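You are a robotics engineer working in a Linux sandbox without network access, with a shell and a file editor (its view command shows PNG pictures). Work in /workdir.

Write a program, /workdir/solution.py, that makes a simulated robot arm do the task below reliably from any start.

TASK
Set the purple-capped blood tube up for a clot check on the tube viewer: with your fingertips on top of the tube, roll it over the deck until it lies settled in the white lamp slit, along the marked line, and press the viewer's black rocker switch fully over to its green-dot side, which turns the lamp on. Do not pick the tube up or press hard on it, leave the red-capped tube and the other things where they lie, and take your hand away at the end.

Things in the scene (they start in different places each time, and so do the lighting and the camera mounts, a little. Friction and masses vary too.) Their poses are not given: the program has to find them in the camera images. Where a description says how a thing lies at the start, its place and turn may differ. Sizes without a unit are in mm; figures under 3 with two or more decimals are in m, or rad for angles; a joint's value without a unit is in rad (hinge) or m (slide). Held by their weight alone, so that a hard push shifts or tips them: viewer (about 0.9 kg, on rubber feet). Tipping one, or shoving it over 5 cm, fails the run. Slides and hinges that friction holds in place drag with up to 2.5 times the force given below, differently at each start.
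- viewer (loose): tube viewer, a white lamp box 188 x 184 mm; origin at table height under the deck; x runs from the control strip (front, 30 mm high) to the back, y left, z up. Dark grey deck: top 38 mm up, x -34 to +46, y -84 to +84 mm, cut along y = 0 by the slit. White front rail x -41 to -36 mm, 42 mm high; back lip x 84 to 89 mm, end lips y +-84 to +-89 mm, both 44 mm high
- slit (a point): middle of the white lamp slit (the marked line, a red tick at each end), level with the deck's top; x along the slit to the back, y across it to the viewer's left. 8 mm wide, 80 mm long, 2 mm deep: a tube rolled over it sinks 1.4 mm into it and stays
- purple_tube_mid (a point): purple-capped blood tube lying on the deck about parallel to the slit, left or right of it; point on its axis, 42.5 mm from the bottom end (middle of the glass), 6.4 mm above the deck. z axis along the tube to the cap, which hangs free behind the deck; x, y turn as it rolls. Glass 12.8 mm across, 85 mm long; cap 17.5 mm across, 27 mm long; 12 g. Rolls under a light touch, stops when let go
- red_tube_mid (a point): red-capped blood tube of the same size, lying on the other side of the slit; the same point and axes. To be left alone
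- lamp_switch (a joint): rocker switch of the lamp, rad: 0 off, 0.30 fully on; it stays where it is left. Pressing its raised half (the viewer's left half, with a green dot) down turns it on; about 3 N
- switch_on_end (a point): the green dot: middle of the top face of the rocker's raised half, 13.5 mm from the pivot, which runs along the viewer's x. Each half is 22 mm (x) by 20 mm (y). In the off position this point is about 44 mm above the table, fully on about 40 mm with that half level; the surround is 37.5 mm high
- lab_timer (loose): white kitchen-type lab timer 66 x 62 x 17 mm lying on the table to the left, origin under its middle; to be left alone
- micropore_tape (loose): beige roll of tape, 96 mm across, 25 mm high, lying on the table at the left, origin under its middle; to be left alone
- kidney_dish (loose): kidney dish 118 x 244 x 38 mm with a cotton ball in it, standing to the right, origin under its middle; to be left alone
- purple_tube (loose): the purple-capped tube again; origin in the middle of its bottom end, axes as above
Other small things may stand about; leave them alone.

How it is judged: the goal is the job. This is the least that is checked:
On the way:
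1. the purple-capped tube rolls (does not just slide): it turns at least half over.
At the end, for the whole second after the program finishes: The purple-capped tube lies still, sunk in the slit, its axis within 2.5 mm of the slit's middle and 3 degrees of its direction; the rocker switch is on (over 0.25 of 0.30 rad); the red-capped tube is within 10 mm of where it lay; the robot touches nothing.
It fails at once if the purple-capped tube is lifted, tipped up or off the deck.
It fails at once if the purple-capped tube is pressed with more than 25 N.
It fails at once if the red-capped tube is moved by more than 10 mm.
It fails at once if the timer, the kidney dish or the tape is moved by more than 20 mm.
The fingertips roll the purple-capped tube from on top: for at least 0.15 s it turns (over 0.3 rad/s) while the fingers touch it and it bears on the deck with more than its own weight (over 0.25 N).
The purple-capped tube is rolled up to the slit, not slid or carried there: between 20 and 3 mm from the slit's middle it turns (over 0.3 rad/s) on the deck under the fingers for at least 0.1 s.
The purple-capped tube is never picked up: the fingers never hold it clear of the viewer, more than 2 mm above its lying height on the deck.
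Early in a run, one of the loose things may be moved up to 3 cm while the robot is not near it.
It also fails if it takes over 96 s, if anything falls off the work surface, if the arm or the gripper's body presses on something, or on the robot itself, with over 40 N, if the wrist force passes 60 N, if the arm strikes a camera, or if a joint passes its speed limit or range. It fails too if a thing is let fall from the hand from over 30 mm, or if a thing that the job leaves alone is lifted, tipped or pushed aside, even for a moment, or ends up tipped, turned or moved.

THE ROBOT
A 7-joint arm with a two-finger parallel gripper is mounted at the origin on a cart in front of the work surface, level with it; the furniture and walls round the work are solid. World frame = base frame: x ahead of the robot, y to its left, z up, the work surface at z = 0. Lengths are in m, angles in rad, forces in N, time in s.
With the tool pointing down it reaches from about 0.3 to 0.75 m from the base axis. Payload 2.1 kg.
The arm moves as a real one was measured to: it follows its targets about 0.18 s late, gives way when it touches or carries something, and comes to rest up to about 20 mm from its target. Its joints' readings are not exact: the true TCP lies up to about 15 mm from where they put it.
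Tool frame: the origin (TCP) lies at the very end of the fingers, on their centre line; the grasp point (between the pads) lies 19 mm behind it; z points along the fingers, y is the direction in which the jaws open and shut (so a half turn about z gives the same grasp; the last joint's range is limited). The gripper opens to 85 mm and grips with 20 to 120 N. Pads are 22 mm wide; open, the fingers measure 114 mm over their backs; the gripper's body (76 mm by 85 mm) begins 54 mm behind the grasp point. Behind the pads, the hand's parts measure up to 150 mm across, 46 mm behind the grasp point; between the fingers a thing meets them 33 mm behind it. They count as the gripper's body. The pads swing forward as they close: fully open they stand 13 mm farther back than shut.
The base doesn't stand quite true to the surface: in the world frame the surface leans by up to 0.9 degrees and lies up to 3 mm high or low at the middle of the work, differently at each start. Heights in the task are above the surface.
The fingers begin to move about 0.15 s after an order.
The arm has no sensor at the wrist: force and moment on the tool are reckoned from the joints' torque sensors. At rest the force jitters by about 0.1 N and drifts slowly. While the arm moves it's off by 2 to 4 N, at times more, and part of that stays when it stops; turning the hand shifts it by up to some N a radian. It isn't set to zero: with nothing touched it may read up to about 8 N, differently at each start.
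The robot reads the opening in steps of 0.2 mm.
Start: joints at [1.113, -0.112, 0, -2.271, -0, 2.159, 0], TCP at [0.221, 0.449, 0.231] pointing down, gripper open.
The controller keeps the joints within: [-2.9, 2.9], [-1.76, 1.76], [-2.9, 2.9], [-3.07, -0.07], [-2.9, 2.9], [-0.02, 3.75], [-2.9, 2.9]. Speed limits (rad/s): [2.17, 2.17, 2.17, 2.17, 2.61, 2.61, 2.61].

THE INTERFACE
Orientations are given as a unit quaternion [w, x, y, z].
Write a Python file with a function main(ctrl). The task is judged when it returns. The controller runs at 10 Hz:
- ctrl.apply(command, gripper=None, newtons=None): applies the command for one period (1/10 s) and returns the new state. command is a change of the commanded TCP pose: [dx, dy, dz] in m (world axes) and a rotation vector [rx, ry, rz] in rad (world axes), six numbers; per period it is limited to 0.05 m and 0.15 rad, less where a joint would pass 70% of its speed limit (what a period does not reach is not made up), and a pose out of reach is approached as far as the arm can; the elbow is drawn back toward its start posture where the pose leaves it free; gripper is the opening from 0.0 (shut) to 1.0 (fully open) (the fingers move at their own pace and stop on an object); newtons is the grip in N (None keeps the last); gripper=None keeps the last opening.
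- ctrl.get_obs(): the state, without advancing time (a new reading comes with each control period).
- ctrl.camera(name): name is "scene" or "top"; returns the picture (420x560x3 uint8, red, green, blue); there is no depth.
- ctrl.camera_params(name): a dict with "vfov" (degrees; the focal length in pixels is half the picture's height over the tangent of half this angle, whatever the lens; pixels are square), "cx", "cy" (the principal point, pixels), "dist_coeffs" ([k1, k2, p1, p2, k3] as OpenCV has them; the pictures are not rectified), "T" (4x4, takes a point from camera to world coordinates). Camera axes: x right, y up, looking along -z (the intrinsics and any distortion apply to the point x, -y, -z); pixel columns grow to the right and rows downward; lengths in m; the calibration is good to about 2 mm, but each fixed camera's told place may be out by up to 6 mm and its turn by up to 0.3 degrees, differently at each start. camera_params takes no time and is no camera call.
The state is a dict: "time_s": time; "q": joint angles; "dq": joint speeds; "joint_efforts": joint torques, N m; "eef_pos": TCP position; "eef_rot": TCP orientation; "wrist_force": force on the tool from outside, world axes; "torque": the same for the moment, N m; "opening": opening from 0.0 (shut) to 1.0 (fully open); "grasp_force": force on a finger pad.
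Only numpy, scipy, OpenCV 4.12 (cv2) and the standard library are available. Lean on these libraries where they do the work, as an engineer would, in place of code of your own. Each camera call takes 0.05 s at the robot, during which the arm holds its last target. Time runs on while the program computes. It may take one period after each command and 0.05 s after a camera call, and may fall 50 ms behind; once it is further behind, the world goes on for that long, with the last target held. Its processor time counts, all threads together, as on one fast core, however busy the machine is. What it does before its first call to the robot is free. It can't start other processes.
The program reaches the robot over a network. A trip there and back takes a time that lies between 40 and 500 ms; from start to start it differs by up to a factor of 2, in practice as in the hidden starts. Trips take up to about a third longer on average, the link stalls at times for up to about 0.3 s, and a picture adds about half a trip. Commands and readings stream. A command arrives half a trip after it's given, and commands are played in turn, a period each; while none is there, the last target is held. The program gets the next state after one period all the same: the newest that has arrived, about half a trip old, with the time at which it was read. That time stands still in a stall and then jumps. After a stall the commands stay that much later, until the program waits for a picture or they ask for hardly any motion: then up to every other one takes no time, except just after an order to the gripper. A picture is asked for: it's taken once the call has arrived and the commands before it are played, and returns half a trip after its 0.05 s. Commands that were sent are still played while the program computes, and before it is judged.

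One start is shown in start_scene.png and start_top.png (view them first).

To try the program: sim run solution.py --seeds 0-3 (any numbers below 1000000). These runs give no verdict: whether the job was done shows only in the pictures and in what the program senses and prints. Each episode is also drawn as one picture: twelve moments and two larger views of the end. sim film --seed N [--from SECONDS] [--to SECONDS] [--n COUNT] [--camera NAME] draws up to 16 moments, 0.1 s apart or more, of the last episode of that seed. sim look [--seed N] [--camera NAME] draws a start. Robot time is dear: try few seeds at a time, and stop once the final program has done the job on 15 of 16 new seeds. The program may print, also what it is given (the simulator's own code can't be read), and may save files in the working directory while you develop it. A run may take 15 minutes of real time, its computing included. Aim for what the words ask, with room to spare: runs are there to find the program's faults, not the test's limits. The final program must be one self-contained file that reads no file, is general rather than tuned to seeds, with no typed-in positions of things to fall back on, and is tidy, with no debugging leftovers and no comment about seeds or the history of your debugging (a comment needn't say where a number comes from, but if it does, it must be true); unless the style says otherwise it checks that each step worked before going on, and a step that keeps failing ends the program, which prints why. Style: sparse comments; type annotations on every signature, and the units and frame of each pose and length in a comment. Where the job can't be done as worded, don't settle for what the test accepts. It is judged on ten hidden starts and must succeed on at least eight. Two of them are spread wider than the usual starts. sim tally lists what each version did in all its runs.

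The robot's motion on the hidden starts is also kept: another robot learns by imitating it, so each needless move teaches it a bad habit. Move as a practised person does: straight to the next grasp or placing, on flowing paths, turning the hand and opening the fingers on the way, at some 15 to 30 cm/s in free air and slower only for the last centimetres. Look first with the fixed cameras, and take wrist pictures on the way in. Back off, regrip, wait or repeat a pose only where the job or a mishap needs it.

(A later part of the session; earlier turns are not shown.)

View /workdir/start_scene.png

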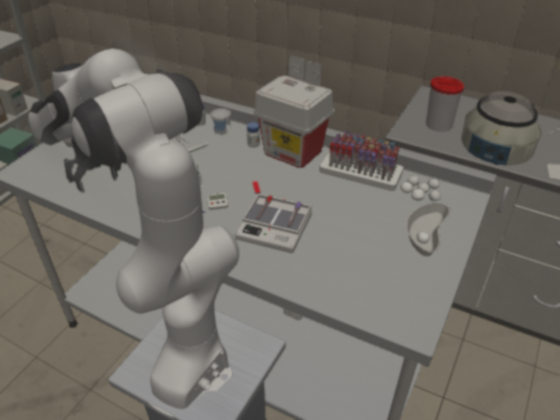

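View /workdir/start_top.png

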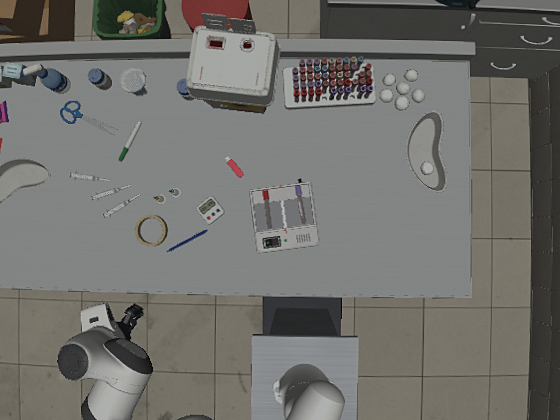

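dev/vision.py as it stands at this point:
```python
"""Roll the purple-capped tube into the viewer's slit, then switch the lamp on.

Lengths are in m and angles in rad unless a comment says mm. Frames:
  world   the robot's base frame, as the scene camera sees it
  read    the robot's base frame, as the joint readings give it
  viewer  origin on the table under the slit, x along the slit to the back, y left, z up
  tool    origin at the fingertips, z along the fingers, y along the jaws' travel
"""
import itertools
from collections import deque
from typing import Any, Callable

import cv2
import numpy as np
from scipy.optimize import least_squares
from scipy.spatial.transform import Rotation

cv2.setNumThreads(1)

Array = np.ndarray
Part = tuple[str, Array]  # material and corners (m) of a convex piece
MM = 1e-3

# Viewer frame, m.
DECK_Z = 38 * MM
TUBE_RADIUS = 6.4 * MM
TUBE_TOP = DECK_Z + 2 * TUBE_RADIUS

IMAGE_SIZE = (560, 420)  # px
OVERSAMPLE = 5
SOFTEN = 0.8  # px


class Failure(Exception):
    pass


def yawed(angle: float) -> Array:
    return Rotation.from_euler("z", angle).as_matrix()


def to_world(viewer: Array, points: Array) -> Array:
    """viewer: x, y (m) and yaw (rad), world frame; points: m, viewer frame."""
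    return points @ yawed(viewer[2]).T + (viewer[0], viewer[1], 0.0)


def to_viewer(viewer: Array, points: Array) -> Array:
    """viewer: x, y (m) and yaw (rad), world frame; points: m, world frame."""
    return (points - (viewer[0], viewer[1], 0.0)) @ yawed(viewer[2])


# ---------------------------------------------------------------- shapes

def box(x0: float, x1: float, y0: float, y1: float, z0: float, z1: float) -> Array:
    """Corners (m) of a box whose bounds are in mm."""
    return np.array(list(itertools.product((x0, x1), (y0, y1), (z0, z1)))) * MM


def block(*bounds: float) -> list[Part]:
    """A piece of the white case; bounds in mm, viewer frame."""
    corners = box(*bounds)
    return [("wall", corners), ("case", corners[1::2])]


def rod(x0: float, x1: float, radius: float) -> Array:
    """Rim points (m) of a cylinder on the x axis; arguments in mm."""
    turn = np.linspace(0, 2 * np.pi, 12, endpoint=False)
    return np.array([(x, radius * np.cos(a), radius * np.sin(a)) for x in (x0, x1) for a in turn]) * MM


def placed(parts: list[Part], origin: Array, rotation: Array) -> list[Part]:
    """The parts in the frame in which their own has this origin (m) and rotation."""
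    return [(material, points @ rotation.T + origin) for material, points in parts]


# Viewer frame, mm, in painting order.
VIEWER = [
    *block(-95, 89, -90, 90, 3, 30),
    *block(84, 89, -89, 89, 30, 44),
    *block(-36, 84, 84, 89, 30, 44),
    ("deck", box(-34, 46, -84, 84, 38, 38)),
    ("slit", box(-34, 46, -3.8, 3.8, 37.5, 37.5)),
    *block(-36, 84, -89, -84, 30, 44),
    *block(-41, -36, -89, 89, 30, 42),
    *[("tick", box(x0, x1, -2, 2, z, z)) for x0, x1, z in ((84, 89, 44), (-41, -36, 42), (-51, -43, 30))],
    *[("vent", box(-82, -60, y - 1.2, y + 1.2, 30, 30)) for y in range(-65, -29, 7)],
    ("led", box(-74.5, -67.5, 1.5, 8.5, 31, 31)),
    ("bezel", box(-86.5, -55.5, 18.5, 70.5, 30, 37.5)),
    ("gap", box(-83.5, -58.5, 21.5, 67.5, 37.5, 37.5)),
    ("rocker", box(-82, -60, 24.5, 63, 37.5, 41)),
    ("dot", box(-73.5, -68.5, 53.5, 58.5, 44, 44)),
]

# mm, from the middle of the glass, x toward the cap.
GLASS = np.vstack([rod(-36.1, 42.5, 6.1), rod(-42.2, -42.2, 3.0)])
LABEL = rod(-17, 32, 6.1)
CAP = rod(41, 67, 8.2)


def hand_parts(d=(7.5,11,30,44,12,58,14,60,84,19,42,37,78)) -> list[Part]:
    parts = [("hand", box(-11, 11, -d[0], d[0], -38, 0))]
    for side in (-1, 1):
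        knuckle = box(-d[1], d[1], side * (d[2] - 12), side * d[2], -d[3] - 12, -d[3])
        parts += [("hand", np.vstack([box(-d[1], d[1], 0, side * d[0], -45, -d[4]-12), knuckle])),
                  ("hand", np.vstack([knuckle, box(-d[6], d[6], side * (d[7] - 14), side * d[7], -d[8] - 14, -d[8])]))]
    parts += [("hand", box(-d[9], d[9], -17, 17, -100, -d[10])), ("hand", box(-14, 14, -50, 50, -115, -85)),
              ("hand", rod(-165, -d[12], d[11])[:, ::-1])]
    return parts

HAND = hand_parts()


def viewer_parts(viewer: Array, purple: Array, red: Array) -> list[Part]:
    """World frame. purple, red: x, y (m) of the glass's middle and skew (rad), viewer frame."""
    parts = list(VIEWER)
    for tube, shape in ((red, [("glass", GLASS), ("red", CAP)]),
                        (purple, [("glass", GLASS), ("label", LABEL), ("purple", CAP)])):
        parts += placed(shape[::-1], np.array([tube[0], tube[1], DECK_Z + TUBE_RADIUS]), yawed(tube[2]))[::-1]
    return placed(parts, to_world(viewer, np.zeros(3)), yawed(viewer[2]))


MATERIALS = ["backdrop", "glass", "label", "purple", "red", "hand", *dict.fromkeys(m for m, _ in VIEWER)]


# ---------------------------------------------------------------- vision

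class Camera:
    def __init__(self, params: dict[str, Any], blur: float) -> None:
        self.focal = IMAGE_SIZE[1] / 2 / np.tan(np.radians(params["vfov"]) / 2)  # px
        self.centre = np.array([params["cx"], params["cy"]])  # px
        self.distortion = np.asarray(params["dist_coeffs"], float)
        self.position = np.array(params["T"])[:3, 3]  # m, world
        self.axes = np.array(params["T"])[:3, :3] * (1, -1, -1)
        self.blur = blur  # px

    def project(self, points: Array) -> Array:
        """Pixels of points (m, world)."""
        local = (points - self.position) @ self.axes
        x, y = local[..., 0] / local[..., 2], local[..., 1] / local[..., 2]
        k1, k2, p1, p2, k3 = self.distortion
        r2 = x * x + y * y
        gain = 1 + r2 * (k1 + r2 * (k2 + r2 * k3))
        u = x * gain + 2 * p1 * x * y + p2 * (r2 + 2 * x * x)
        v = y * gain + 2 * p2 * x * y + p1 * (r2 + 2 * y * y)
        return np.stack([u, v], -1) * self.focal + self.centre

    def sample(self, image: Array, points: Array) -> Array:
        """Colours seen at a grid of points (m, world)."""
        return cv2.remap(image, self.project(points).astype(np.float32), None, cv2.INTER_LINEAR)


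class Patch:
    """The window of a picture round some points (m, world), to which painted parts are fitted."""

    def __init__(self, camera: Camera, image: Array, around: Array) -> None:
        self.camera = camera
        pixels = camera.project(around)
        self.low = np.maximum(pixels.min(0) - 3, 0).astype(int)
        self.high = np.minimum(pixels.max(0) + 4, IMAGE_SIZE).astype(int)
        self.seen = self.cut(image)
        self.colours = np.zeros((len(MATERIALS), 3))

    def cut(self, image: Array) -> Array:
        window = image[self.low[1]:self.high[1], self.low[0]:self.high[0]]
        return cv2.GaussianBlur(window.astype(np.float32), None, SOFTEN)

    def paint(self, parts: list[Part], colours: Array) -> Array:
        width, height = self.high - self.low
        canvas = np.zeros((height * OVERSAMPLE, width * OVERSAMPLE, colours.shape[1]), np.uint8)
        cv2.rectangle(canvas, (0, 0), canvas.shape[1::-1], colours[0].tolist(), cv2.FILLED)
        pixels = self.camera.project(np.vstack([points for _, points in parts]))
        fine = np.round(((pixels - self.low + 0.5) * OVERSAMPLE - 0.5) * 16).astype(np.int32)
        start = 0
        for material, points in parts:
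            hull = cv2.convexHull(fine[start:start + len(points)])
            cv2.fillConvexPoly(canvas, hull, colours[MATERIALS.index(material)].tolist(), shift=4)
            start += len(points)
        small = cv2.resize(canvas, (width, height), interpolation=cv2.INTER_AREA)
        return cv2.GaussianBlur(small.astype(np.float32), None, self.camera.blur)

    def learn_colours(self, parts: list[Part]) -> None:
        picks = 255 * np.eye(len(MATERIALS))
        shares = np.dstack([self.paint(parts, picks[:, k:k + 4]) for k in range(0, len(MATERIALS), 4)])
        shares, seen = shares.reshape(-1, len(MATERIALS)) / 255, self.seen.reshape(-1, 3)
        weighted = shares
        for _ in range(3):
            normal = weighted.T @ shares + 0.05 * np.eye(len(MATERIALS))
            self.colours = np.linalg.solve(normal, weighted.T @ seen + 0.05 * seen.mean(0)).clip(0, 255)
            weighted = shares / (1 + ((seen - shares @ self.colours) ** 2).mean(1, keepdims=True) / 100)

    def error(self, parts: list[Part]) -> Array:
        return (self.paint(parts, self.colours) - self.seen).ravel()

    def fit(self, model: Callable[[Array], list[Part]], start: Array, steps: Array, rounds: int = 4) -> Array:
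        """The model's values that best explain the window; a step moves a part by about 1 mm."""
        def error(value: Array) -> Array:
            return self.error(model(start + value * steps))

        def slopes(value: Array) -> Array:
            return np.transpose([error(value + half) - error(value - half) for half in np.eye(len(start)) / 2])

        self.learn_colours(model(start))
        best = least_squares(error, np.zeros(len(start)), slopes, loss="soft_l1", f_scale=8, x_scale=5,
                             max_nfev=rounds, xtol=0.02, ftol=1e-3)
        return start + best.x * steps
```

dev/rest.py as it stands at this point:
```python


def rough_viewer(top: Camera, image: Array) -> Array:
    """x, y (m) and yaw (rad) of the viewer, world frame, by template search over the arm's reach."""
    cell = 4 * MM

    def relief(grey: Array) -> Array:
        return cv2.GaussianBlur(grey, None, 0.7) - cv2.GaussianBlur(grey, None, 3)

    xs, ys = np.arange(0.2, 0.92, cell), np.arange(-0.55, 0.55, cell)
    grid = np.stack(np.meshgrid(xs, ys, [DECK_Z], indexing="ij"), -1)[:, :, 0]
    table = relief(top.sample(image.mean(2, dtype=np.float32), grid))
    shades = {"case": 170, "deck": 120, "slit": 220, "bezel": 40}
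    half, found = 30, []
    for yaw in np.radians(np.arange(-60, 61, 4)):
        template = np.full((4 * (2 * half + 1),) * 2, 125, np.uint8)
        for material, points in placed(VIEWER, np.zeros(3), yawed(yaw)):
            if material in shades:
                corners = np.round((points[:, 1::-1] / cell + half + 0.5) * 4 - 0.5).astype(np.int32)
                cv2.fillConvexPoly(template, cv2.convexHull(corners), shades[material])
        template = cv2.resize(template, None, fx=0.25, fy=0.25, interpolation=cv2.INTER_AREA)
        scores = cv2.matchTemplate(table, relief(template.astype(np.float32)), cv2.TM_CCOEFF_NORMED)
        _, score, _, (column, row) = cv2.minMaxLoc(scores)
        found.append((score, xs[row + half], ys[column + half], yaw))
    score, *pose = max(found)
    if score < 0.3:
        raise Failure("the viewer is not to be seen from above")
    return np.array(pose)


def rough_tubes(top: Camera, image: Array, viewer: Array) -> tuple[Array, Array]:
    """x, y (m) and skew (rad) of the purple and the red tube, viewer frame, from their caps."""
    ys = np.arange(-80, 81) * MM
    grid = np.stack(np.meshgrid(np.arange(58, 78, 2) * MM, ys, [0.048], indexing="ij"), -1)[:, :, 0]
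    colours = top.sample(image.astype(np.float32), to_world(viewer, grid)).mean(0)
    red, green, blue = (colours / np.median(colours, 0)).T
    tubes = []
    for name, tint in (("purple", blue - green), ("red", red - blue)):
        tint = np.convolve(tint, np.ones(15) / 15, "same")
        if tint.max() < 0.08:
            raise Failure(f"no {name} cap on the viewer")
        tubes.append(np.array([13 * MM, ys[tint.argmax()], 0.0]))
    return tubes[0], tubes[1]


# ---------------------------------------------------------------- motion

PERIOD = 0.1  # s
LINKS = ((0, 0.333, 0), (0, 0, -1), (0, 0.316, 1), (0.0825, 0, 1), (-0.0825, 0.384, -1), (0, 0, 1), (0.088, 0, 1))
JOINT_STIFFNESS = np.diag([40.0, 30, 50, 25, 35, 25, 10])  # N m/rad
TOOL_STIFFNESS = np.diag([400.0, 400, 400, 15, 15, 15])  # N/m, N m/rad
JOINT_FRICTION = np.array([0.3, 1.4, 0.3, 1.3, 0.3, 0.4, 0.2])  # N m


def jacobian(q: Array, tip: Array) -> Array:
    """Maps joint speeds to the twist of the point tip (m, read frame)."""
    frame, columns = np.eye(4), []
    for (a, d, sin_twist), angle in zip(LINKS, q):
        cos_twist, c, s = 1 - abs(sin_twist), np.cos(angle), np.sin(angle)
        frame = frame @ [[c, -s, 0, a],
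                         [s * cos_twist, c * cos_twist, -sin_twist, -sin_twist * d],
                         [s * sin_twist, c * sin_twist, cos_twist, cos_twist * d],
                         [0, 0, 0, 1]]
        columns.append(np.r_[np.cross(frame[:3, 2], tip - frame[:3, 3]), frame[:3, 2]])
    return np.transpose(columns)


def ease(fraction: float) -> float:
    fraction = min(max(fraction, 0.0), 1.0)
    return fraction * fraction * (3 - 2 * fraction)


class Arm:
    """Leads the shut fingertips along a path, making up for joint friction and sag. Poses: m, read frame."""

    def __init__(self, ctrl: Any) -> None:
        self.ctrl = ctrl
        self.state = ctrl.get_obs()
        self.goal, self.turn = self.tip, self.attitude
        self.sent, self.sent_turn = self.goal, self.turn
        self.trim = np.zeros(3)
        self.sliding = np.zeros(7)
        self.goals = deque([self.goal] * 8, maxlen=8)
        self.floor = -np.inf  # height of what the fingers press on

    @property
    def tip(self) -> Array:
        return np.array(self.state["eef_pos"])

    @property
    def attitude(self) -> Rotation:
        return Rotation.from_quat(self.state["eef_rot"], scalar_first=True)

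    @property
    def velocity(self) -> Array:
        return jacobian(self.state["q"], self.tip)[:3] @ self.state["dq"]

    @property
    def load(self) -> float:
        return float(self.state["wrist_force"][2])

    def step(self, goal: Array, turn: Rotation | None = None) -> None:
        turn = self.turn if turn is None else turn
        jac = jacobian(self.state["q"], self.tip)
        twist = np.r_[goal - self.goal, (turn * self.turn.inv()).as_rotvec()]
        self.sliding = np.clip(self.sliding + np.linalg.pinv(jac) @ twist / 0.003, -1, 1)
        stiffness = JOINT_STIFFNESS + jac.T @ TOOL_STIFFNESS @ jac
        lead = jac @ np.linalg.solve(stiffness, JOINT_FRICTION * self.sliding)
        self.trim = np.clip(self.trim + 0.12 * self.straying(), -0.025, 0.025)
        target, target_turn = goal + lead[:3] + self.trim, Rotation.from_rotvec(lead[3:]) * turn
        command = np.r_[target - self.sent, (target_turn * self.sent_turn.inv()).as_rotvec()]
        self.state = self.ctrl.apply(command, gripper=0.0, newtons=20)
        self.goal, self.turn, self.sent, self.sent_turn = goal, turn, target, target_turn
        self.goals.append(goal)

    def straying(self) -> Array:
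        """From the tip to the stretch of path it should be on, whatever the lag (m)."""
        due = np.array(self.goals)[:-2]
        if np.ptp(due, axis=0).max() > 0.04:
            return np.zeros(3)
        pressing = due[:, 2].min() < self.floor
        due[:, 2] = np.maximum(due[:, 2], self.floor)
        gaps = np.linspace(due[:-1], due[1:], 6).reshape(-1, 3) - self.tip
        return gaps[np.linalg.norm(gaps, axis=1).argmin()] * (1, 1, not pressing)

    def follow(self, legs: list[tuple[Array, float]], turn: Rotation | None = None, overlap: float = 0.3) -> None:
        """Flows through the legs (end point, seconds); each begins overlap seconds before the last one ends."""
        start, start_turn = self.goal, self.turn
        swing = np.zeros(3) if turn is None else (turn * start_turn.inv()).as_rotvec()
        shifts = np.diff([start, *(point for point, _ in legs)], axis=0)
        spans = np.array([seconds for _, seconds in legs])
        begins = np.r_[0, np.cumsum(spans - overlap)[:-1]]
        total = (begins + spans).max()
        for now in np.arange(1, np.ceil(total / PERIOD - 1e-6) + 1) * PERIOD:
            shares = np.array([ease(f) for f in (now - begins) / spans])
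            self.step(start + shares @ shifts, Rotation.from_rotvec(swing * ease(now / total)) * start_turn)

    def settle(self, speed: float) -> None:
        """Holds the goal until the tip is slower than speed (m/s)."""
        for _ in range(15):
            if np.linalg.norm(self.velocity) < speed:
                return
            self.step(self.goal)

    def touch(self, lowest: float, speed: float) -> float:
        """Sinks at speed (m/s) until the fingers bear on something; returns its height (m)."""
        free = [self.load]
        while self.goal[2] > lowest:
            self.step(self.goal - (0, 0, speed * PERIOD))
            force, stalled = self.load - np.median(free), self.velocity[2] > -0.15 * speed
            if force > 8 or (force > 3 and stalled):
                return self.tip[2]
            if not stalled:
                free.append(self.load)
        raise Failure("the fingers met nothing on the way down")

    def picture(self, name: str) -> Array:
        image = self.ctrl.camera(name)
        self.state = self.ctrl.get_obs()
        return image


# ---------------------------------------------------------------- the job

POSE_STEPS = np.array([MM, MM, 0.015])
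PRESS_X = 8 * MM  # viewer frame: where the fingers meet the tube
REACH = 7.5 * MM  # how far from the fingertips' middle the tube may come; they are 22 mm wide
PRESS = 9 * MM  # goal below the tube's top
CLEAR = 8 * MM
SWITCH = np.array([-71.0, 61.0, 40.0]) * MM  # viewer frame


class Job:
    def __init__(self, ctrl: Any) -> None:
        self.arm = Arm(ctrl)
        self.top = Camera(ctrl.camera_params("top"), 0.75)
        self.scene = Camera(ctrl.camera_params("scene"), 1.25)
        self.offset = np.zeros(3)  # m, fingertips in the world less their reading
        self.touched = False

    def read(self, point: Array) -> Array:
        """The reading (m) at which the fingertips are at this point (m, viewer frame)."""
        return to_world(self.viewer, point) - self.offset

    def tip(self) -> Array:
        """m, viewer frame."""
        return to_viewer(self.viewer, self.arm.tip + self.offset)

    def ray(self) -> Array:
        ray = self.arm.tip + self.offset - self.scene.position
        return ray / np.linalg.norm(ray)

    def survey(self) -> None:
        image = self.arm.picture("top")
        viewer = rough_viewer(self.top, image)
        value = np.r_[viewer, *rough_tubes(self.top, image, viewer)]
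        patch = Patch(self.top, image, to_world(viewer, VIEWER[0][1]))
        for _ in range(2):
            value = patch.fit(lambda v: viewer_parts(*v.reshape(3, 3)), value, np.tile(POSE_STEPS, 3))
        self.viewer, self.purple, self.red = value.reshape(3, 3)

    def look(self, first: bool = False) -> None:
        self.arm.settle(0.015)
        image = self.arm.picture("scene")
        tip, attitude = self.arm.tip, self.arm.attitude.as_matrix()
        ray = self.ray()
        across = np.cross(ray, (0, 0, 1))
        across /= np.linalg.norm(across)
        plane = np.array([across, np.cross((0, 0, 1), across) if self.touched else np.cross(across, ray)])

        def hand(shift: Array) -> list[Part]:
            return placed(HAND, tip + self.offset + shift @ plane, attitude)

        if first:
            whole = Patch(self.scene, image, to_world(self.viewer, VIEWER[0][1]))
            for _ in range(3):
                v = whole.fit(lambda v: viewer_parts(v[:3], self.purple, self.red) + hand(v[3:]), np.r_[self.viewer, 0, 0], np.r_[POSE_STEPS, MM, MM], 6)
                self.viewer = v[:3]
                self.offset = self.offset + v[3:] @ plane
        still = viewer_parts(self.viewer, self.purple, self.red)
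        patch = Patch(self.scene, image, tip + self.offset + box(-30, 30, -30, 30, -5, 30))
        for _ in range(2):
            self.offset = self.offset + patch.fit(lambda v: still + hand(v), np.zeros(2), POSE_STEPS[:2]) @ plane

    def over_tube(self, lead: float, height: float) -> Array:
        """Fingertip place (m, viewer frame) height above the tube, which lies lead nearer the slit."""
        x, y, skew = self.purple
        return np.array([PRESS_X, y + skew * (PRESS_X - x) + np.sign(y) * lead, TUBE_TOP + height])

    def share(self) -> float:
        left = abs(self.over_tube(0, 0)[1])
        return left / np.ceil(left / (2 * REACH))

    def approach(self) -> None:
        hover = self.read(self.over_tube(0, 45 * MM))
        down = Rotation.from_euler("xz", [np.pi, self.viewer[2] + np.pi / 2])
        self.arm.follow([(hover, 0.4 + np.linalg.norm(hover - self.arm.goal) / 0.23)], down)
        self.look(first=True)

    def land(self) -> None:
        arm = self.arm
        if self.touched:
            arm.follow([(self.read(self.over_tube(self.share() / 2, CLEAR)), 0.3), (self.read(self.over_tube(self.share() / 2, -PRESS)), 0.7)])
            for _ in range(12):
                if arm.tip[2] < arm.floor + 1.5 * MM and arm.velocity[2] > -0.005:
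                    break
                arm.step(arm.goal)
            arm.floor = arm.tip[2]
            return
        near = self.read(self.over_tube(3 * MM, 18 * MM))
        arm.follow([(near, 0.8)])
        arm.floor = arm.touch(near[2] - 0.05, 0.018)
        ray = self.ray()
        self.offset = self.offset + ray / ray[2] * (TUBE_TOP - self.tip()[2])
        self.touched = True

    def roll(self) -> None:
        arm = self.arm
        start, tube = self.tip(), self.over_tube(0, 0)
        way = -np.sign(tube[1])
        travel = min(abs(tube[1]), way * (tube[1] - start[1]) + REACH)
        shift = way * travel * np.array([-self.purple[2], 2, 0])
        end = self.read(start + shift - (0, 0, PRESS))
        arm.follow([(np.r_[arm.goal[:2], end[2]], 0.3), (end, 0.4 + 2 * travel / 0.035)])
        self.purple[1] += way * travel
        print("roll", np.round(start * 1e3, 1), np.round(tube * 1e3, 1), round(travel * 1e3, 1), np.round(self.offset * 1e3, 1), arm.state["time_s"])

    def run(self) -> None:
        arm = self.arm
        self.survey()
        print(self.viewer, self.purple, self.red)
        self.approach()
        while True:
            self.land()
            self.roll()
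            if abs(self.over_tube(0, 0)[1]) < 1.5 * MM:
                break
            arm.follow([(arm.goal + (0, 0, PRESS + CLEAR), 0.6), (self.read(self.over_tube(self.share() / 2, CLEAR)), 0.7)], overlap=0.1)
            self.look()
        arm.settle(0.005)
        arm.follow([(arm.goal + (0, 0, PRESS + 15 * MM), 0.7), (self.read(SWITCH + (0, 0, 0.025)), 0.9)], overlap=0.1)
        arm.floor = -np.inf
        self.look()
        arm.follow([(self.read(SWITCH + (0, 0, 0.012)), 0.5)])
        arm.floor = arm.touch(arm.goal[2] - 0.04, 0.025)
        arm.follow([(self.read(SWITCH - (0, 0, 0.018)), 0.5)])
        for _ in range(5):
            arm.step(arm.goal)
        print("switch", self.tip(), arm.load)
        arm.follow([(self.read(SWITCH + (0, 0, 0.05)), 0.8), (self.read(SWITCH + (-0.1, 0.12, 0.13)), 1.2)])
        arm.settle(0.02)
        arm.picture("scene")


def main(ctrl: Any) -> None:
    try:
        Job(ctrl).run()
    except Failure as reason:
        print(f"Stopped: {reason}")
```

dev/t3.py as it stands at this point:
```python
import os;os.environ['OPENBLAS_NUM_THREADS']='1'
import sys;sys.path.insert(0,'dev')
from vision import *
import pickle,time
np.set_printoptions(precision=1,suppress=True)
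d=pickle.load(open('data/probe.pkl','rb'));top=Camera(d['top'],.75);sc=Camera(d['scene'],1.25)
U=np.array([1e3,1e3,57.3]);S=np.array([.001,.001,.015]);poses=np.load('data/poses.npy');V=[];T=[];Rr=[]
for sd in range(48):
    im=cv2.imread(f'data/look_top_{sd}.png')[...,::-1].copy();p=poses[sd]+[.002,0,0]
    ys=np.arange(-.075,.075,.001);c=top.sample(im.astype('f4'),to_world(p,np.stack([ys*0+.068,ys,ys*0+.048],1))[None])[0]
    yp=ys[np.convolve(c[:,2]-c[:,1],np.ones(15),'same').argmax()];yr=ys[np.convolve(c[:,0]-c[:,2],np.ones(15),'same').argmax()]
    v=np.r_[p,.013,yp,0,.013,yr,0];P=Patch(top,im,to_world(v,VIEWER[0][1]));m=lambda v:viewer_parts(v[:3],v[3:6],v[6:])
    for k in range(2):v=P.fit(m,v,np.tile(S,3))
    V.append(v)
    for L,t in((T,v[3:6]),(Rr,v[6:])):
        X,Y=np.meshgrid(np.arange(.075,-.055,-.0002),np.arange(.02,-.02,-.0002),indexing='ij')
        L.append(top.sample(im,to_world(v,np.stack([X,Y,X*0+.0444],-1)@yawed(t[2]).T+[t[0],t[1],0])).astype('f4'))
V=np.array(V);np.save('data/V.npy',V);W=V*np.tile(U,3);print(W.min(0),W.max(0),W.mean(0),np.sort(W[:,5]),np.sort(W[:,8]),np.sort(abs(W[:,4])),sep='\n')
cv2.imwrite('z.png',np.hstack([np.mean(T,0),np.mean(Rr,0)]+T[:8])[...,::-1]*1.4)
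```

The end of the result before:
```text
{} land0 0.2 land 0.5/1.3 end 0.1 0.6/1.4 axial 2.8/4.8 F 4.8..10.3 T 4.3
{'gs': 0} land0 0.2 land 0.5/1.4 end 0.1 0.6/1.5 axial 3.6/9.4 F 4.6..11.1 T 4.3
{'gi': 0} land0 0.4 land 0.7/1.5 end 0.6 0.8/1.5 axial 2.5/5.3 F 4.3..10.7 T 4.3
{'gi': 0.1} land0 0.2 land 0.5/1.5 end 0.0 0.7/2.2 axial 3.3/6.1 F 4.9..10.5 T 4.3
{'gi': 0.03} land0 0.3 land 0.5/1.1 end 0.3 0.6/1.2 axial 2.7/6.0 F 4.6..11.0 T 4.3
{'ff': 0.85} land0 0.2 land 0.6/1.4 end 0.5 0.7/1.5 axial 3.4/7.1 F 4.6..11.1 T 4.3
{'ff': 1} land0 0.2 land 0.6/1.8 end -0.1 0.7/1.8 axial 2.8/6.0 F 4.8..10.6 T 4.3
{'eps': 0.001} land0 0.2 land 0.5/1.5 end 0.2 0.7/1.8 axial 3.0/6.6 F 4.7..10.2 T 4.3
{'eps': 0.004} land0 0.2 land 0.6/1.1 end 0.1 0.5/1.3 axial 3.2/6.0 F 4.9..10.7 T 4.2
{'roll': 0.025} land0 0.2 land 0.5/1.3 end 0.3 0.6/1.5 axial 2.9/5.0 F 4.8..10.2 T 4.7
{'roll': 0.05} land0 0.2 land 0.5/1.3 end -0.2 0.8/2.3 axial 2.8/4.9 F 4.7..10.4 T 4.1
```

```bash
cd /workdir; for s in $(seq 12 23); do p=$(sim look --seed $s --camera scene | sed 's/picture: //'); mv $p data/look_scene_$s.png; done
cat > dev/part1.py <<'E'
"""Roll the purple-capped tube into the viewer's slit, then switch the lamp on.

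Lengths are in m and angles in rad unless a comment says mm. Frames:
  world   the robot's base frame, as a camera sees it
  read    the robot's base frame, as the joint readings give it
  viewer  origin on the table under the slit, x along the slit to the back, y left, z up
  tool    origin at the fingertips, z along the fingers, y along the jaws' travel
A viewer pose is (x, y, yaw) in the world frame. A tube pose is (x, y, skew, roll) of the
middle of the glass in the viewer frame; roll is the label's angle from the top toward +y.
"""
import itertools
from collections import deque
from typing import Any, Callable

import cv2
import numpy as np
from scipy.optimize import least_squares
from scipy.spatial.transform import Rotation

cv2.setNumThreads(1)

Array = np.ndarray
Part = tuple[str, Array]  # material and corners (m) of a convex piece
MM = 1e-3
UP = np.array([0.0, 0.0, 1.0])

# m, viewer frame
DECK_Z = 38 * MM
TUBE_RADIUS = 6.4 * MM
TUBE_TOP = DECK_Z + 2 * TUBE_RADIUS


class Failure(Exception):
    pass


def yawed(angle: float) -> Array:
    c, s = np.cos(angle), np.sin(angle)
    return np.array([[c, -s, 0.0], [s, c, 0.0], [0.0, 0.0, 1.0]])


def to_world(viewer: Array, points: Array) -> Array:
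    """Points (m) from the viewer frame to the world frame."""
    return points @ yawed(viewer[2]).T + (viewer[0], viewer[1], 0.0)


def to_viewer(viewer: Array, points: Array) -> Array:
    """Points (m) from the world frame to the viewer frame."""
    return (points - (viewer[0], viewer[1], 0.0)) @ yawed(viewer[2])


# ---------------------------------------------------------------- shapes

def box(x0: float, x1: float, y0: float, y1: float, z0: float, z1: float) -> Array:
    """Corners (m) of a box whose bounds are in mm."""
    return np.array(list(itertools.product((x0, x1), (y0, y1), (z0, z1)))) * MM


def block(*bounds: float) -> list[Part]:
    """Sides, front and top of a piece of the white case; bounds in mm, viewer frame."""
    corners = box(*bounds)
    return [("side", corners), ("front", corners[:4]), ("case", corners[1::2])]


def rod(x0: float, x1: float, radius: float, y: float = 0.0, z: float = 0.0) -> Array:
    """Rim points (m) of a cylinder along x; arguments in mm."""
    turn = np.linspace(0, 2 * np.pi, 12, endpoint=False)
    return np.array([(x, y + radius * np.cos(a), z + radius * np.sin(a)) for x in (x0, x1) for a in turn]) * MM


def link(half_width: float, *pins: tuple[float, float, float]) -> Array:
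    """Points (m) of a finger link round its pins (y, z, radius); mm, tool frame."""
    return np.vstack([rod(-half_width, half_width, radius, y, z) for y, z, radius in pins])


def placed(parts: list[Part], origin: Array, rotation: Array) -> list[Part]:
    """The parts in the frame in which their own has this origin (m) and rotation."""
    return [(material, points @ rotation.T + origin) for material, points in parts]


# mm, viewer frame, in painting order
VIEWER = [
    *block(-95, 89, -90, 90, 3, 30),
    *block(84, 89, -89, 89, 30, 44),
    *block(-36, 84, 84, 89, 30, 44),
    ("deck", box(-34, 46, -84, 84, 38, 38)),
    ("slit", box(-34, 46, -3.8, 3.8, 37.5, 37.5)),
    *block(-36, 84, -89, -84, 30, 44),
    *block(-41, -36, -89, 89, 30, 42),
    *[("tick", box(x0, x1, -2, 2, z, z)) for x0, x1, z in ((84, 89, 44), (-41, -36, 42), (-51, -43, 30))],
    *[("vent", box(-82, -60, y - 1.2, y + 1.2, 30, 30)) for y in range(-65, -29, 7)],
    ("green", box(-74.5, -67.5, 1.5, 8.5, 31, 31)),
    ("bezel", box(-86.5, -55.5, 18.5, 70.5, 30, 37.5)),
    ("gap", box(-83.5, -58.5, 21.5, 67.5, 37.5, 37.5)),
    ("rocker", box(-82, -60, 24.5, 63, 37.5, 41)),
    ("green", box(-73, -69, 54, 58, 44, 44)),
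]
OUTLINE = box(-95, 89, -90, 90, 0, 50)

# mm, from the middle of the glass, x toward the cap
GLASS = np.vstack([rod(-36.1, 42.5, 6.1), rod(-42.2, -42.2, 3.0)])
CAP = rod(41, 68, 8.0)
LABEL_ENDS = (-24 * MM, 30 * MM)
LABEL_HALF_ANGLE = 1.0

# mm, tool frame, jaws shut
FINGER = [
    link(9, (10.6, -44.7, 4.1), (27.2, -53.4, 6.1)),
    link(12, (26.4, -52.8, 5.5), (55.8, -88.9, 4.1)),
    link(3.5, (43.2, -91.3, 3.2), (28.6, -112.7, 12.8)),
    link(15.4, (9.3, -63.4, 7.4), (12, -99.7, 8.5)),
]
HAND = [
    *[("hand", points * (1, side, 1)) for points in FINGER for side in (1, -1)],
    ("hand", box(-15, 15, -30, 30, -120, -93)),
    ("hand", rod(-165, -131.5, 37.2)[:, ::-1]),
    ("hand", np.vstack([box(-8.5, 8.5, -6.3, 6.3, 0, 0), box(-8.5, 8.5, -12, 12, -45, -14.5)])),
    ("pad", box(-8.5, -8.5, -3.7, 3.7, -40, -1)),
]

# Rough colours (RGB) to start from.
PALETTE = {
    "table": (130, 130, 130), "case": (165, 165, 165), "side": (115, 115, 115), "front": (115, 115, 115),
    "deck": (110, 110, 110), "slit": (200, 200, 200), "tick": (170, 60, 50), "vent": (80, 80, 80),
    "green": (40, 130, 60), "bezel": (35, 35, 35), "gap": (90, 90, 90), "rocker": (40, 40, 40),
    "glass": (95, 80, 80), "label": (150, 145, 140), "purple": (95, 75, 130), "red": (130, 30, 30),
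    "hand": (42, 42, 42), "pad": (70, 70, 70),
}
MATERIALS = {material: index for index, material in enumerate(PALETTE)}


def tube_parts(cap: str, tube: Array, eye: Array) -> list[Part]:
    """Viewer frame, as seen from eye (m, viewer frame)."""
    origin, rotation = np.array([tube[0], tube[1], DECK_Z + TUBE_RADIUS]), yawed(tube[2])
    facing = np.arctan2(*((eye - origin) @ rotation)[1:])
    middle = (tube[3] - facing + np.pi) % (2 * np.pi) - np.pi
    arc = facing + np.clip(middle + np.linspace(-1, 1, 2) * LABEL_HALF_ANGLE, -np.pi / 2, np.pi / 2)
    label = np.array([(x, TUBE_RADIUS * np.sin(a), TUBE_RADIUS * np.cos(a)) for x in LABEL_ENDS for a in arc])
    return placed([(cap, CAP), ("glass", GLASS), ("label", label)], origin, rotation)


# ---------------------------------------------------------------- vision

IMAGE_SIZE = (560, 420)  # px
OVERSAMPLE = 5
SOFTEN = 0.8  # px


class Camera:
    def __init__(self, params: dict[str, Any], blur: float) -> None:
        self.focal = IMAGE_SIZE[1] / 2 / np.tan(np.radians(params["vfov"]) / 2)  # px
        self.centre = np.array([params["cx"], params["cy"]])  # px
        self.distortion = np.asarray(params["dist_coeffs"], float)
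        self.position = np.array(params["T"])[:3, 3]  # m, world
        self.axes = np.array(params["T"])[:3, :3] * (1, -1, -1)
        self.blur = blur  # px

    def project(self, points: Array) -> Array:
        """Pixels of points (m, world)."""
        local = (points - self.position) @ self.axes
        x, y = local[..., 0] / local[..., 2], local[..., 1] / local[..., 2]
        k1, k2, p1, p2, k3 = self.distortion
        r2 = x * x + y * y
        gain = 1 + r2 * (k1 + r2 * (k2 + r2 * k3))
        u = x * gain + 2 * p1 * x * y + p2 * (r2 + 2 * x * x)
        v = y * gain + 2 * p2 * x * y + p1 * (r2 + 2 * y * y)
        return np.stack([u, v], -1) * self.focal + self.centre

    def at_height(self, pixel: Array, height: float) -> Array:
        """The point (m, world) at this height (m) that the pixel shows."""
        flat = cv2.undistortPoints(((pixel - self.centre) / self.focal)[None, None], np.eye(3), self.distortion)
        ray = self.axes @ np.r_[flat.ravel(), 1]
        return self.position + ray * (height - self.position[2]) / ray[2]

    def viewer_parts(self, viewer: Array, **tubes: Array) -> list[Part]:
        """The viewer and the tubes on it, world frame."""
        parts = list(VIEWER)
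        for cap, tube in tubes.items():
            parts += tube_parts(cap, tube, to_viewer(viewer, self.position))
        return placed(parts, to_world(viewer, np.zeros(3)), yawed(viewer[2]))


class Patch:
    """The window of a picture round some points (m, world), to which painted parts are fitted."""

    def __init__(self, camera: Camera, image: Array, around: Array,
                 colours: Array | None = None, backdrop: Array | None = None) -> None:
        self.camera = camera
        pixels = camera.project(around)
        self.low = np.maximum(pixels.min(0) - 3, 0).astype(int)
        self.high = np.minimum(pixels.max(0) + 4, IMAGE_SIZE).astype(int)
        self.seen = self.cut(image)
        self.backdrop = None if backdrop is None else self.cut(backdrop)
        self.colours = np.array(list(PALETTE.values()), float) if colours is None else colours

    def cut(self, image: Array) -> Array:
        window = image[self.low[1]:self.high[1], self.low[0]:self.high[0]]
        return cv2.GaussianBlur(window.astype(np.float32), None, SOFTEN)

    def paint(self, parts: list[Part], inks: Array) -> Array:
        """The blurred window with each material in its four-channel ink."""
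        width, height = self.high - self.low
        canvas = np.empty((height * OVERSAMPLE, width * OVERSAMPLE, 4), np.uint8)
        inks = inks.tolist()
        cv2.rectangle(canvas, (0, 0), canvas.shape[1::-1], inks[0], cv2.FILLED)
        pixels = self.camera.project(np.vstack([points for _, points in parts]))
        fine = np.round(((pixels - self.low + 0.5) * OVERSAMPLE - 0.5) * 16).astype(np.int32)
        start = 0
        for material, points in parts:
            hull = cv2.convexHull(fine[start:start + len(points)])
            cv2.fillConvexPoly(canvas, hull, inks[MATERIALS[material]], shift=4)
            start += len(points)
        small = cv2.resize(canvas, (width, height), interpolation=cv2.INTER_AREA)
        return cv2.GaussianBlur(small.astype(np.float32), None, self.camera.blur)

    def expected(self, parts: list[Part]) -> Array:
        inks = np.c_[self.colours, 255 * np.eye(len(PALETTE))[0]]
        painted = self.paint(parts, inks)
        if self.backdrop is None:
            return painted[..., :3]
        return painted[..., :3] + painted[..., 3:] / 255 * (self.backdrop - self.colours[0].astype(np.float32))

    def error(self, parts: list[Part]) -> Array:
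        return (self.seen - self.expected(parts)).ravel()

    def misfit(self, parts: list[Part]) -> float:
        return float(np.abs(self.error(parts)).mean())

    def learn_colours(self, parts: list[Part]) -> None:
        count = len(PALETTE)
        shares = np.dstack([self.paint(parts, 255 * np.eye(count, 4, -k)) for k in range(0, count, 4)])
        shares = shares[..., :count].reshape(-1, count) / 255
        if self.backdrop is not None:
            shares[:, 0] = 0
        error, change = self.error(parts).reshape(-1, 3), np.zeros((count, 3))
        weighted = shares
        for _ in range(3):
            change = np.linalg.solve(weighted.T @ shares + 0.3 * np.eye(count), weighted.T @ error)
            weighted = shares / (1 + ((error - shares @ change) ** 2).mean(1, keepdims=True) / 100)
        self.colours = np.clip(self.colours + change, 0, 255)

    def fit(self, model: Callable[[Array], list[Part]], start: Array, steps: Array,
            firmness: Array | float = 0.0) -> Array:
        """The model's values that best explain the window.

        A step moves a part by about 1 mm; firmness (grey levels a step) holds a value near its start.
        """
        def error(moves: Array) -> Array:
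            return np.r_[self.error(model(start + moves * steps)), firmness * moves]

        def slopes(moves: Array) -> Array:
            return np.transpose([error(moves + half) - error(moves - half) for half in np.eye(len(start)) / 2])

        def loss(squares: Array) -> Array:
            root = np.sqrt(1 + squares)
            root[-len(start):] = 1
            return np.array([2 * squares / (root + 1), 1 / root, 0 * root])

        best = least_squares(error, np.zeros(len(start)), slopes, loss=loss, f_scale=8, x_scale=5,
                             max_nfev=5, xtol=0.02, ftol=2e-3)
        return start + best.x * steps


def search_viewer(camera: Camera, image: Array, guess: Array, reach: int, turn: float) -> Array:
    """The viewer's rough pose, by template search within reach (px) and turn (rad) of the guess."""
    def relief(picture: Array) -> Array:
        grey = picture.mean(2, dtype=np.float32)
        return cv2.GaussianBlur(grey, None, 0.7) - cv2.GaussianBlur(grey, None, 4)

    patch = Patch(camera, image, to_world(guess, OUTLINE * (1.1, 1.1, 1)))
    low = np.maximum(patch.low - reach, 0)
    field = relief(image[low[1]:patch.high[1] + reach, low[0]:patch.high[0] + reach])
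    found = []
    for yaw in guess[2] + np.arange(-turn, turn + 0.01, 0.07):
        template = relief(patch.expected(camera.viewer_parts(np.r_[guess[:2], yaw])))
        _, score, _, corner = cv2.minMaxLoc(cv2.matchTemplate(field, template, cv2.TM_CCOEFF_NORMED))
        found.append((score, yaw, corner))
    score, yaw, corner = max(found)
    if score < 0.3:
        raise Failure("the viewer is not to be seen")
    pixel = camera.project(to_world(guess, DECK_Z * UP)) + low + corner - patch.low
    return np.r_[camera.at_height(pixel, DECK_Z)[:2], yaw]


def search_caps(camera: Camera, image: Array, viewer: Array) -> tuple[Array, Array]:
    """Rough poses of the purple and the red tube, from the colour of their caps."""
    ys = np.arange(-80, 81) * MM
    grid = np.stack(np.meshgrid(np.arange(58, 78, 2) * MM, ys, 48 * MM, indexing="ij"), -1)[:, :, 0]
    pixels = camera.project(to_world(viewer, grid)).astype(np.float32)
    colours = cv2.remap(image, pixels, None, cv2.INTER_LINEAR).mean(0)
    red, green, blue = (colours / np.median(colours, 0)).T
    tubes = []
    for cap, tint in (("purple", blue - green), ("red", red - blue)):
        tint = np.convolve(tint, np.ones(15) / 15, "same")
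        if tint.max() < 0.08:
            raise Failure(f"there is no {cap} cap on the viewer")
        tubes.append(np.array([13 * MM, ys[tint.argmax()], 0.0, np.pi]))
    return tubes[0], tubes[1]
E
cat > dev/t5.py <<'E'
import os;os.environ['OPENBLAS_NUM_THREADS']='1'
import sys;sys.path.insert(0,'dev')
from part1 import *
import pickle,time
np.set_printoptions(precision=1,suppress=True,linewidth=200)
d=pickle.load(open('data/probe.pkl','rb'));top=Camera(d['top'],.75);sc=Camera(d['scene'],1.2)
U=np.array([1e3,1e3,57.3,57.3]);S=np.array([.001,.001,.015,.3]);D=[];out=[]
for sd in range(24):
    im,s=[cv2.imread(f'data/look_{c}_{sd}.png')[...,::-1].copy() for c in('top','scene')];t=time.process_time()
    v=search_viewer(top,im,np.array([.55,0,0]),130,.9);p,r=search_caps(top,im,v);t1=time.process_time()-t;p[3]=1;r[3]=2.3
    P=Patch(top,im,to_world(v,OUTLINE));m=lambda x:top.viewer_parts(x[:3],purple=x[3:7],red=x[7:]);x=np.r_[v,p,r]
    for k in range(2):P.learn_colours(m(x));x=P.fit(m,x,np.r_[S[:3],S,S])
    t2=time.process_time()-t
    w0=search_viewer(sc,s,x[:3],25,.14);Q=Patch(sc,s,to_world(w0,OUTLINE));m2=lambda y:sc.viewer_parts(y[:3],purple=y[3:7],red=y[7:]);y=np.r_[w0,x[3:]]
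    for k in range(3):Q.learn_colours(m2(y));y=Q.fit(m2,y,np.r_[S[:3],S,S])
    print(sd,x[3:]*np.r_[U,U],(y-x)[2:]*np.r_[57.3,U,U],(v-x[:3])*U[:3],(w0-y[:3])*U[:3],'%.2f %.2f'%(t1,t2));D.append((im,s,x,y,P.colours,Q.colours))
    if sd<5:e=Q.expected(m2(y));out.append(cv2.resize(np.vstack([Q.seen,e,128+3*(Q.seen-e)]),(400,1200),interpolation=cv2.INTER_CUBIC))
pickle.dump(D,open('data/fits.pkl','wb'));E=np.array([(a[3]-a[2])[2:]*np.r_[57.3,U,U] for a in D]);print(E.mean(0),E.std(0))
cv2.imwrite('z.png',np.hstack(out)[...,::-1]*1.3)
E
python3 dev/t5.py
```

View /workdir/z.png

```text
0 [ 12.3 -40.8   2.5  65.7  13.1  51.5  -2.7 119.7] [-0.1  0.  -0.  -0.   0.   0.   0.   0.   0. ] [-0.9  0.8  0.3] [0.  0.  0.1] 0.19 0.57
1 [ 13.4 -56.8   0.   54.2  12.1  47.7  -0.3 182.9] [ -3.3  -1.4   1.4   1.1 -11.4   0.6   0.3   1.2   0. ] [0.9 0.8 1.5] [-2.  -1.9 -0.7] 0.13 0.52
2 [ 11.3 -48.   -2.1  69.1  12.5  47.8  -0.9 108. ] [ -3.7  -1.5  -1.4  -0.6  -0.1  -0.8  -0.1   1.3 -10.6] [-0.8 -1.5 -0.6] [-1.4 -0.7 -0.3] 0.15 0.54
3 [ 12.5 -55.8  -2.1  55.3   9.9  46.4   0.3 125.9] [ -5.1  -2.4  -0.    0.3 -11.3   0.4   0.1   1.4 -41. ] [0.2 0.8 0.5] [-1.7 -1.5 -2.9] 0.16 0.46
4 [ 13.4 -49.8  -1.9  56.8  12.8  45.5   0.3 130.8] [ -3.2  -2.3  -0.9  -0.5   0.7   5.5  -0.5   4.4 -16.2] [ 0.1 -1.3 -0.2] [ 0.3 -1.2 -0.8] 0.15 0.48
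5 [  9.   43.3  -2.9  54.2  10.2 -40.5  -1.5 151.6] [ -1.2  -1.7  -1.9   0.5   3.   -2.5  -1.8   1.  -82. ] [-0.1 -0.5  0.6] [-3.3 -1.2 -2.8] 0.12 0.44
6 [ 12.7  48.4  -0.8  66.2  12.7 -51.6   2.8 157.9] [  0.9  -0.2  -0.2  -0.9   2.   -2.1  -1.3   1.3 -25.3] [-1.2 -1.7 -1. ] [-0.7  2.3 -0.9] 0.14 0.45
7 [ 13.7 -48.    2.8  62.7  12.8  53.3  -0.8 161.3] [-0.8 -2.8  0.4 -1.4 -0.1 -6.1 -6.   2.2  0. ] [ 0.3  0.4 -1.3] [-2.7  1.2  0.8] 0.14 0.52
8 [ 13.   44.8  -0.8  61.   10.7 -49.5  -1.3 123.2] [ -3.2  -2.8  -0.7   0.4  -3.1  -6.    0.1   0.7 -26.3] [ 1.2 -0.6 -0.5] [ 0.7 -0.9 -0.8] 0.16 0.50
9 [ 13.7  56.6   3.1  63.5   9.6 -50.4  -2.9 144.6] [ 0.1 -1.1  0.   1.  -7.  -1.8 -0.7  1.5 46.9] [ 1.3 -0.6 -1.9] [-2.4 -0.7 -0.1] 0.15 0.48
10 [ 11.6 -37.9   2.4  49.6  11.6  41.1  -1.4 162.1] [-5.1 -0.6 -3.8  3.  16.4 -2.1  1.2  0.4  0. ] [ 0.3 -0.9  0.9] [0.8 1.4 1.1] 0.13 0.41
11 [ 11.4  52.6  -3.3  61.3  13.4 -48.3   1.4 105.6] [ -3.1  -2.   -0.1   0.1  -3.4  -3.8   0.5  -0.3 -28.3] [ 0.8  0.9 -0.2] [-0.1 -0.9 -0.9] 0.15 0.49
12 [ 13.5 -43.6  -2.1  57.   10.8  43.    0.6 168.6] [ -0.3   0.1  -1.3  -0.1   1.2   2.3   0.8   2.5 -43. ] [-0.3 -0.  -0.8] [-1.4  0.3  0.3] 0.15 0.44
13 [ 13.2 -42.9  -3.   54.1  11.   56.9   2.8 162.8] [ -3.8   0.9  -1.   -0.1   1.8   2.9   1.3   2.2 -11.9] [1.4 0.8 1.1] [ 0.5 -0.6 -0.2] 0.17 0.52
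14 [ 13.6  49.8   2.2  47.5  13.  -48.3  -3.8 186.1] [-2.9 -0.8 -0.7  0.1  0.7 -3.9  0.4  2.   0. ] [-1.1 -1.1  0.6] [-1.3 -0.3 -1.1] 0.17 0.53
15 [ 12.7  41.6  -1.1  65.8  12.8 -38.7   2.3 123.6] [-2.8 -1.3 -2.2  2.2 10.4 -2.7 -1.4  1.2  0. ] [-2.4  0.1 -1.7] [-0.1 -0.2 -1.2] 0.13 0.55
16 [ 10.5 -40.2   2.8  51.4  12.   41.1   1.3 166.4] [-2.9 -3.4 -0.3 -1.   4.5 -2.  -1.1  1.5  0. ] [-1.2 -1.4 -1.4] [-0.9  0.4 -1.1] 0.16 0.50
17 [ 11.5  45.9   1.7  62.5  15.2 -55.8   0.4 146.5] [ -2.9  -0.8   2.3  -2.7 -12.9  -4.    0.5   1.4   0. ] [1.  0.5 0.9] [ 0.2 -1.2 -1.1] 0.15 0.41
18 [ 13.8  48.5   1.   61.5  11.7 -52.    2.1 170.3] [ -1.9  -1.2  -1.7  -0.4  -9.4  -2.   -2.1   0.8 -74.3] [-0.  -1.   0.8] [-3.2 -2.5 -2.1] 0.16 0.43
19 [ 10.9  50.6   0.8  56.8  11.5 -40.7  -0.6 176.4] [ -4.3  -0.7   0.6  -1.1   1.4  -3.6  -5.9   4.7 -58.3] [ 1.7 -0.6  1.1] [-0.8  1.8  0.3] 0.15 0.60
20 [ 12.3  42.2   6.1 130.1  13.  -50.1  -0.2  66. ] [-2.  -0.3  1.2 -0.6 32.3 -1.4  0.6 -0.7 -5.4] [ 0.4 -0.7 -1.6] [-0.5 -0.4 -2.1] 0.14 0.53
21 [ 12.2  53.1  -2.5  56.9  13.2 -43.2   1.1 166.7] [ -2.3  -1.5   2.7  -4.   -6.7  -2.9  -4.2   2.6 -13.5] [ 1.1 -1.5 -1.4] [ 1.1 -0.3 -1.7] 0.10 0.44
22 [ 11.8  56.7   2.7  65.5   9.2 -48.3  -3.  125.6] [ -1.1   0.6   0.    1.1   2.   -2.1  -2.2   2.3 -21.9] [ 0.7  0.  -0.6] [-0.1  0.  -2.9] 0.13 0.46
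23 [ 13.4 -50.   -2.   65.4  12.9  50.5   0.5 100.1] [ -2.3  -2.5  -2.1  -0.3   1.7  -1.7   1.8  -1.1 -12.5] [0.4 0.2 1.7] [ 0.2  0.8 -1.7] 0.18 0.61
[ -2.4  -1.2  -0.4  -0.2   0.5  -1.6  -0.8   1.4 -17.6] [ 1.6  1.1  1.4  1.4  9.3  2.6  2.   1.3 26.9]
[ WARN:0@23.582] global loadsave.cpp:1063 imwrite_ Unsupported depth image for selected encoder is fallbacked to CV_8U.
```

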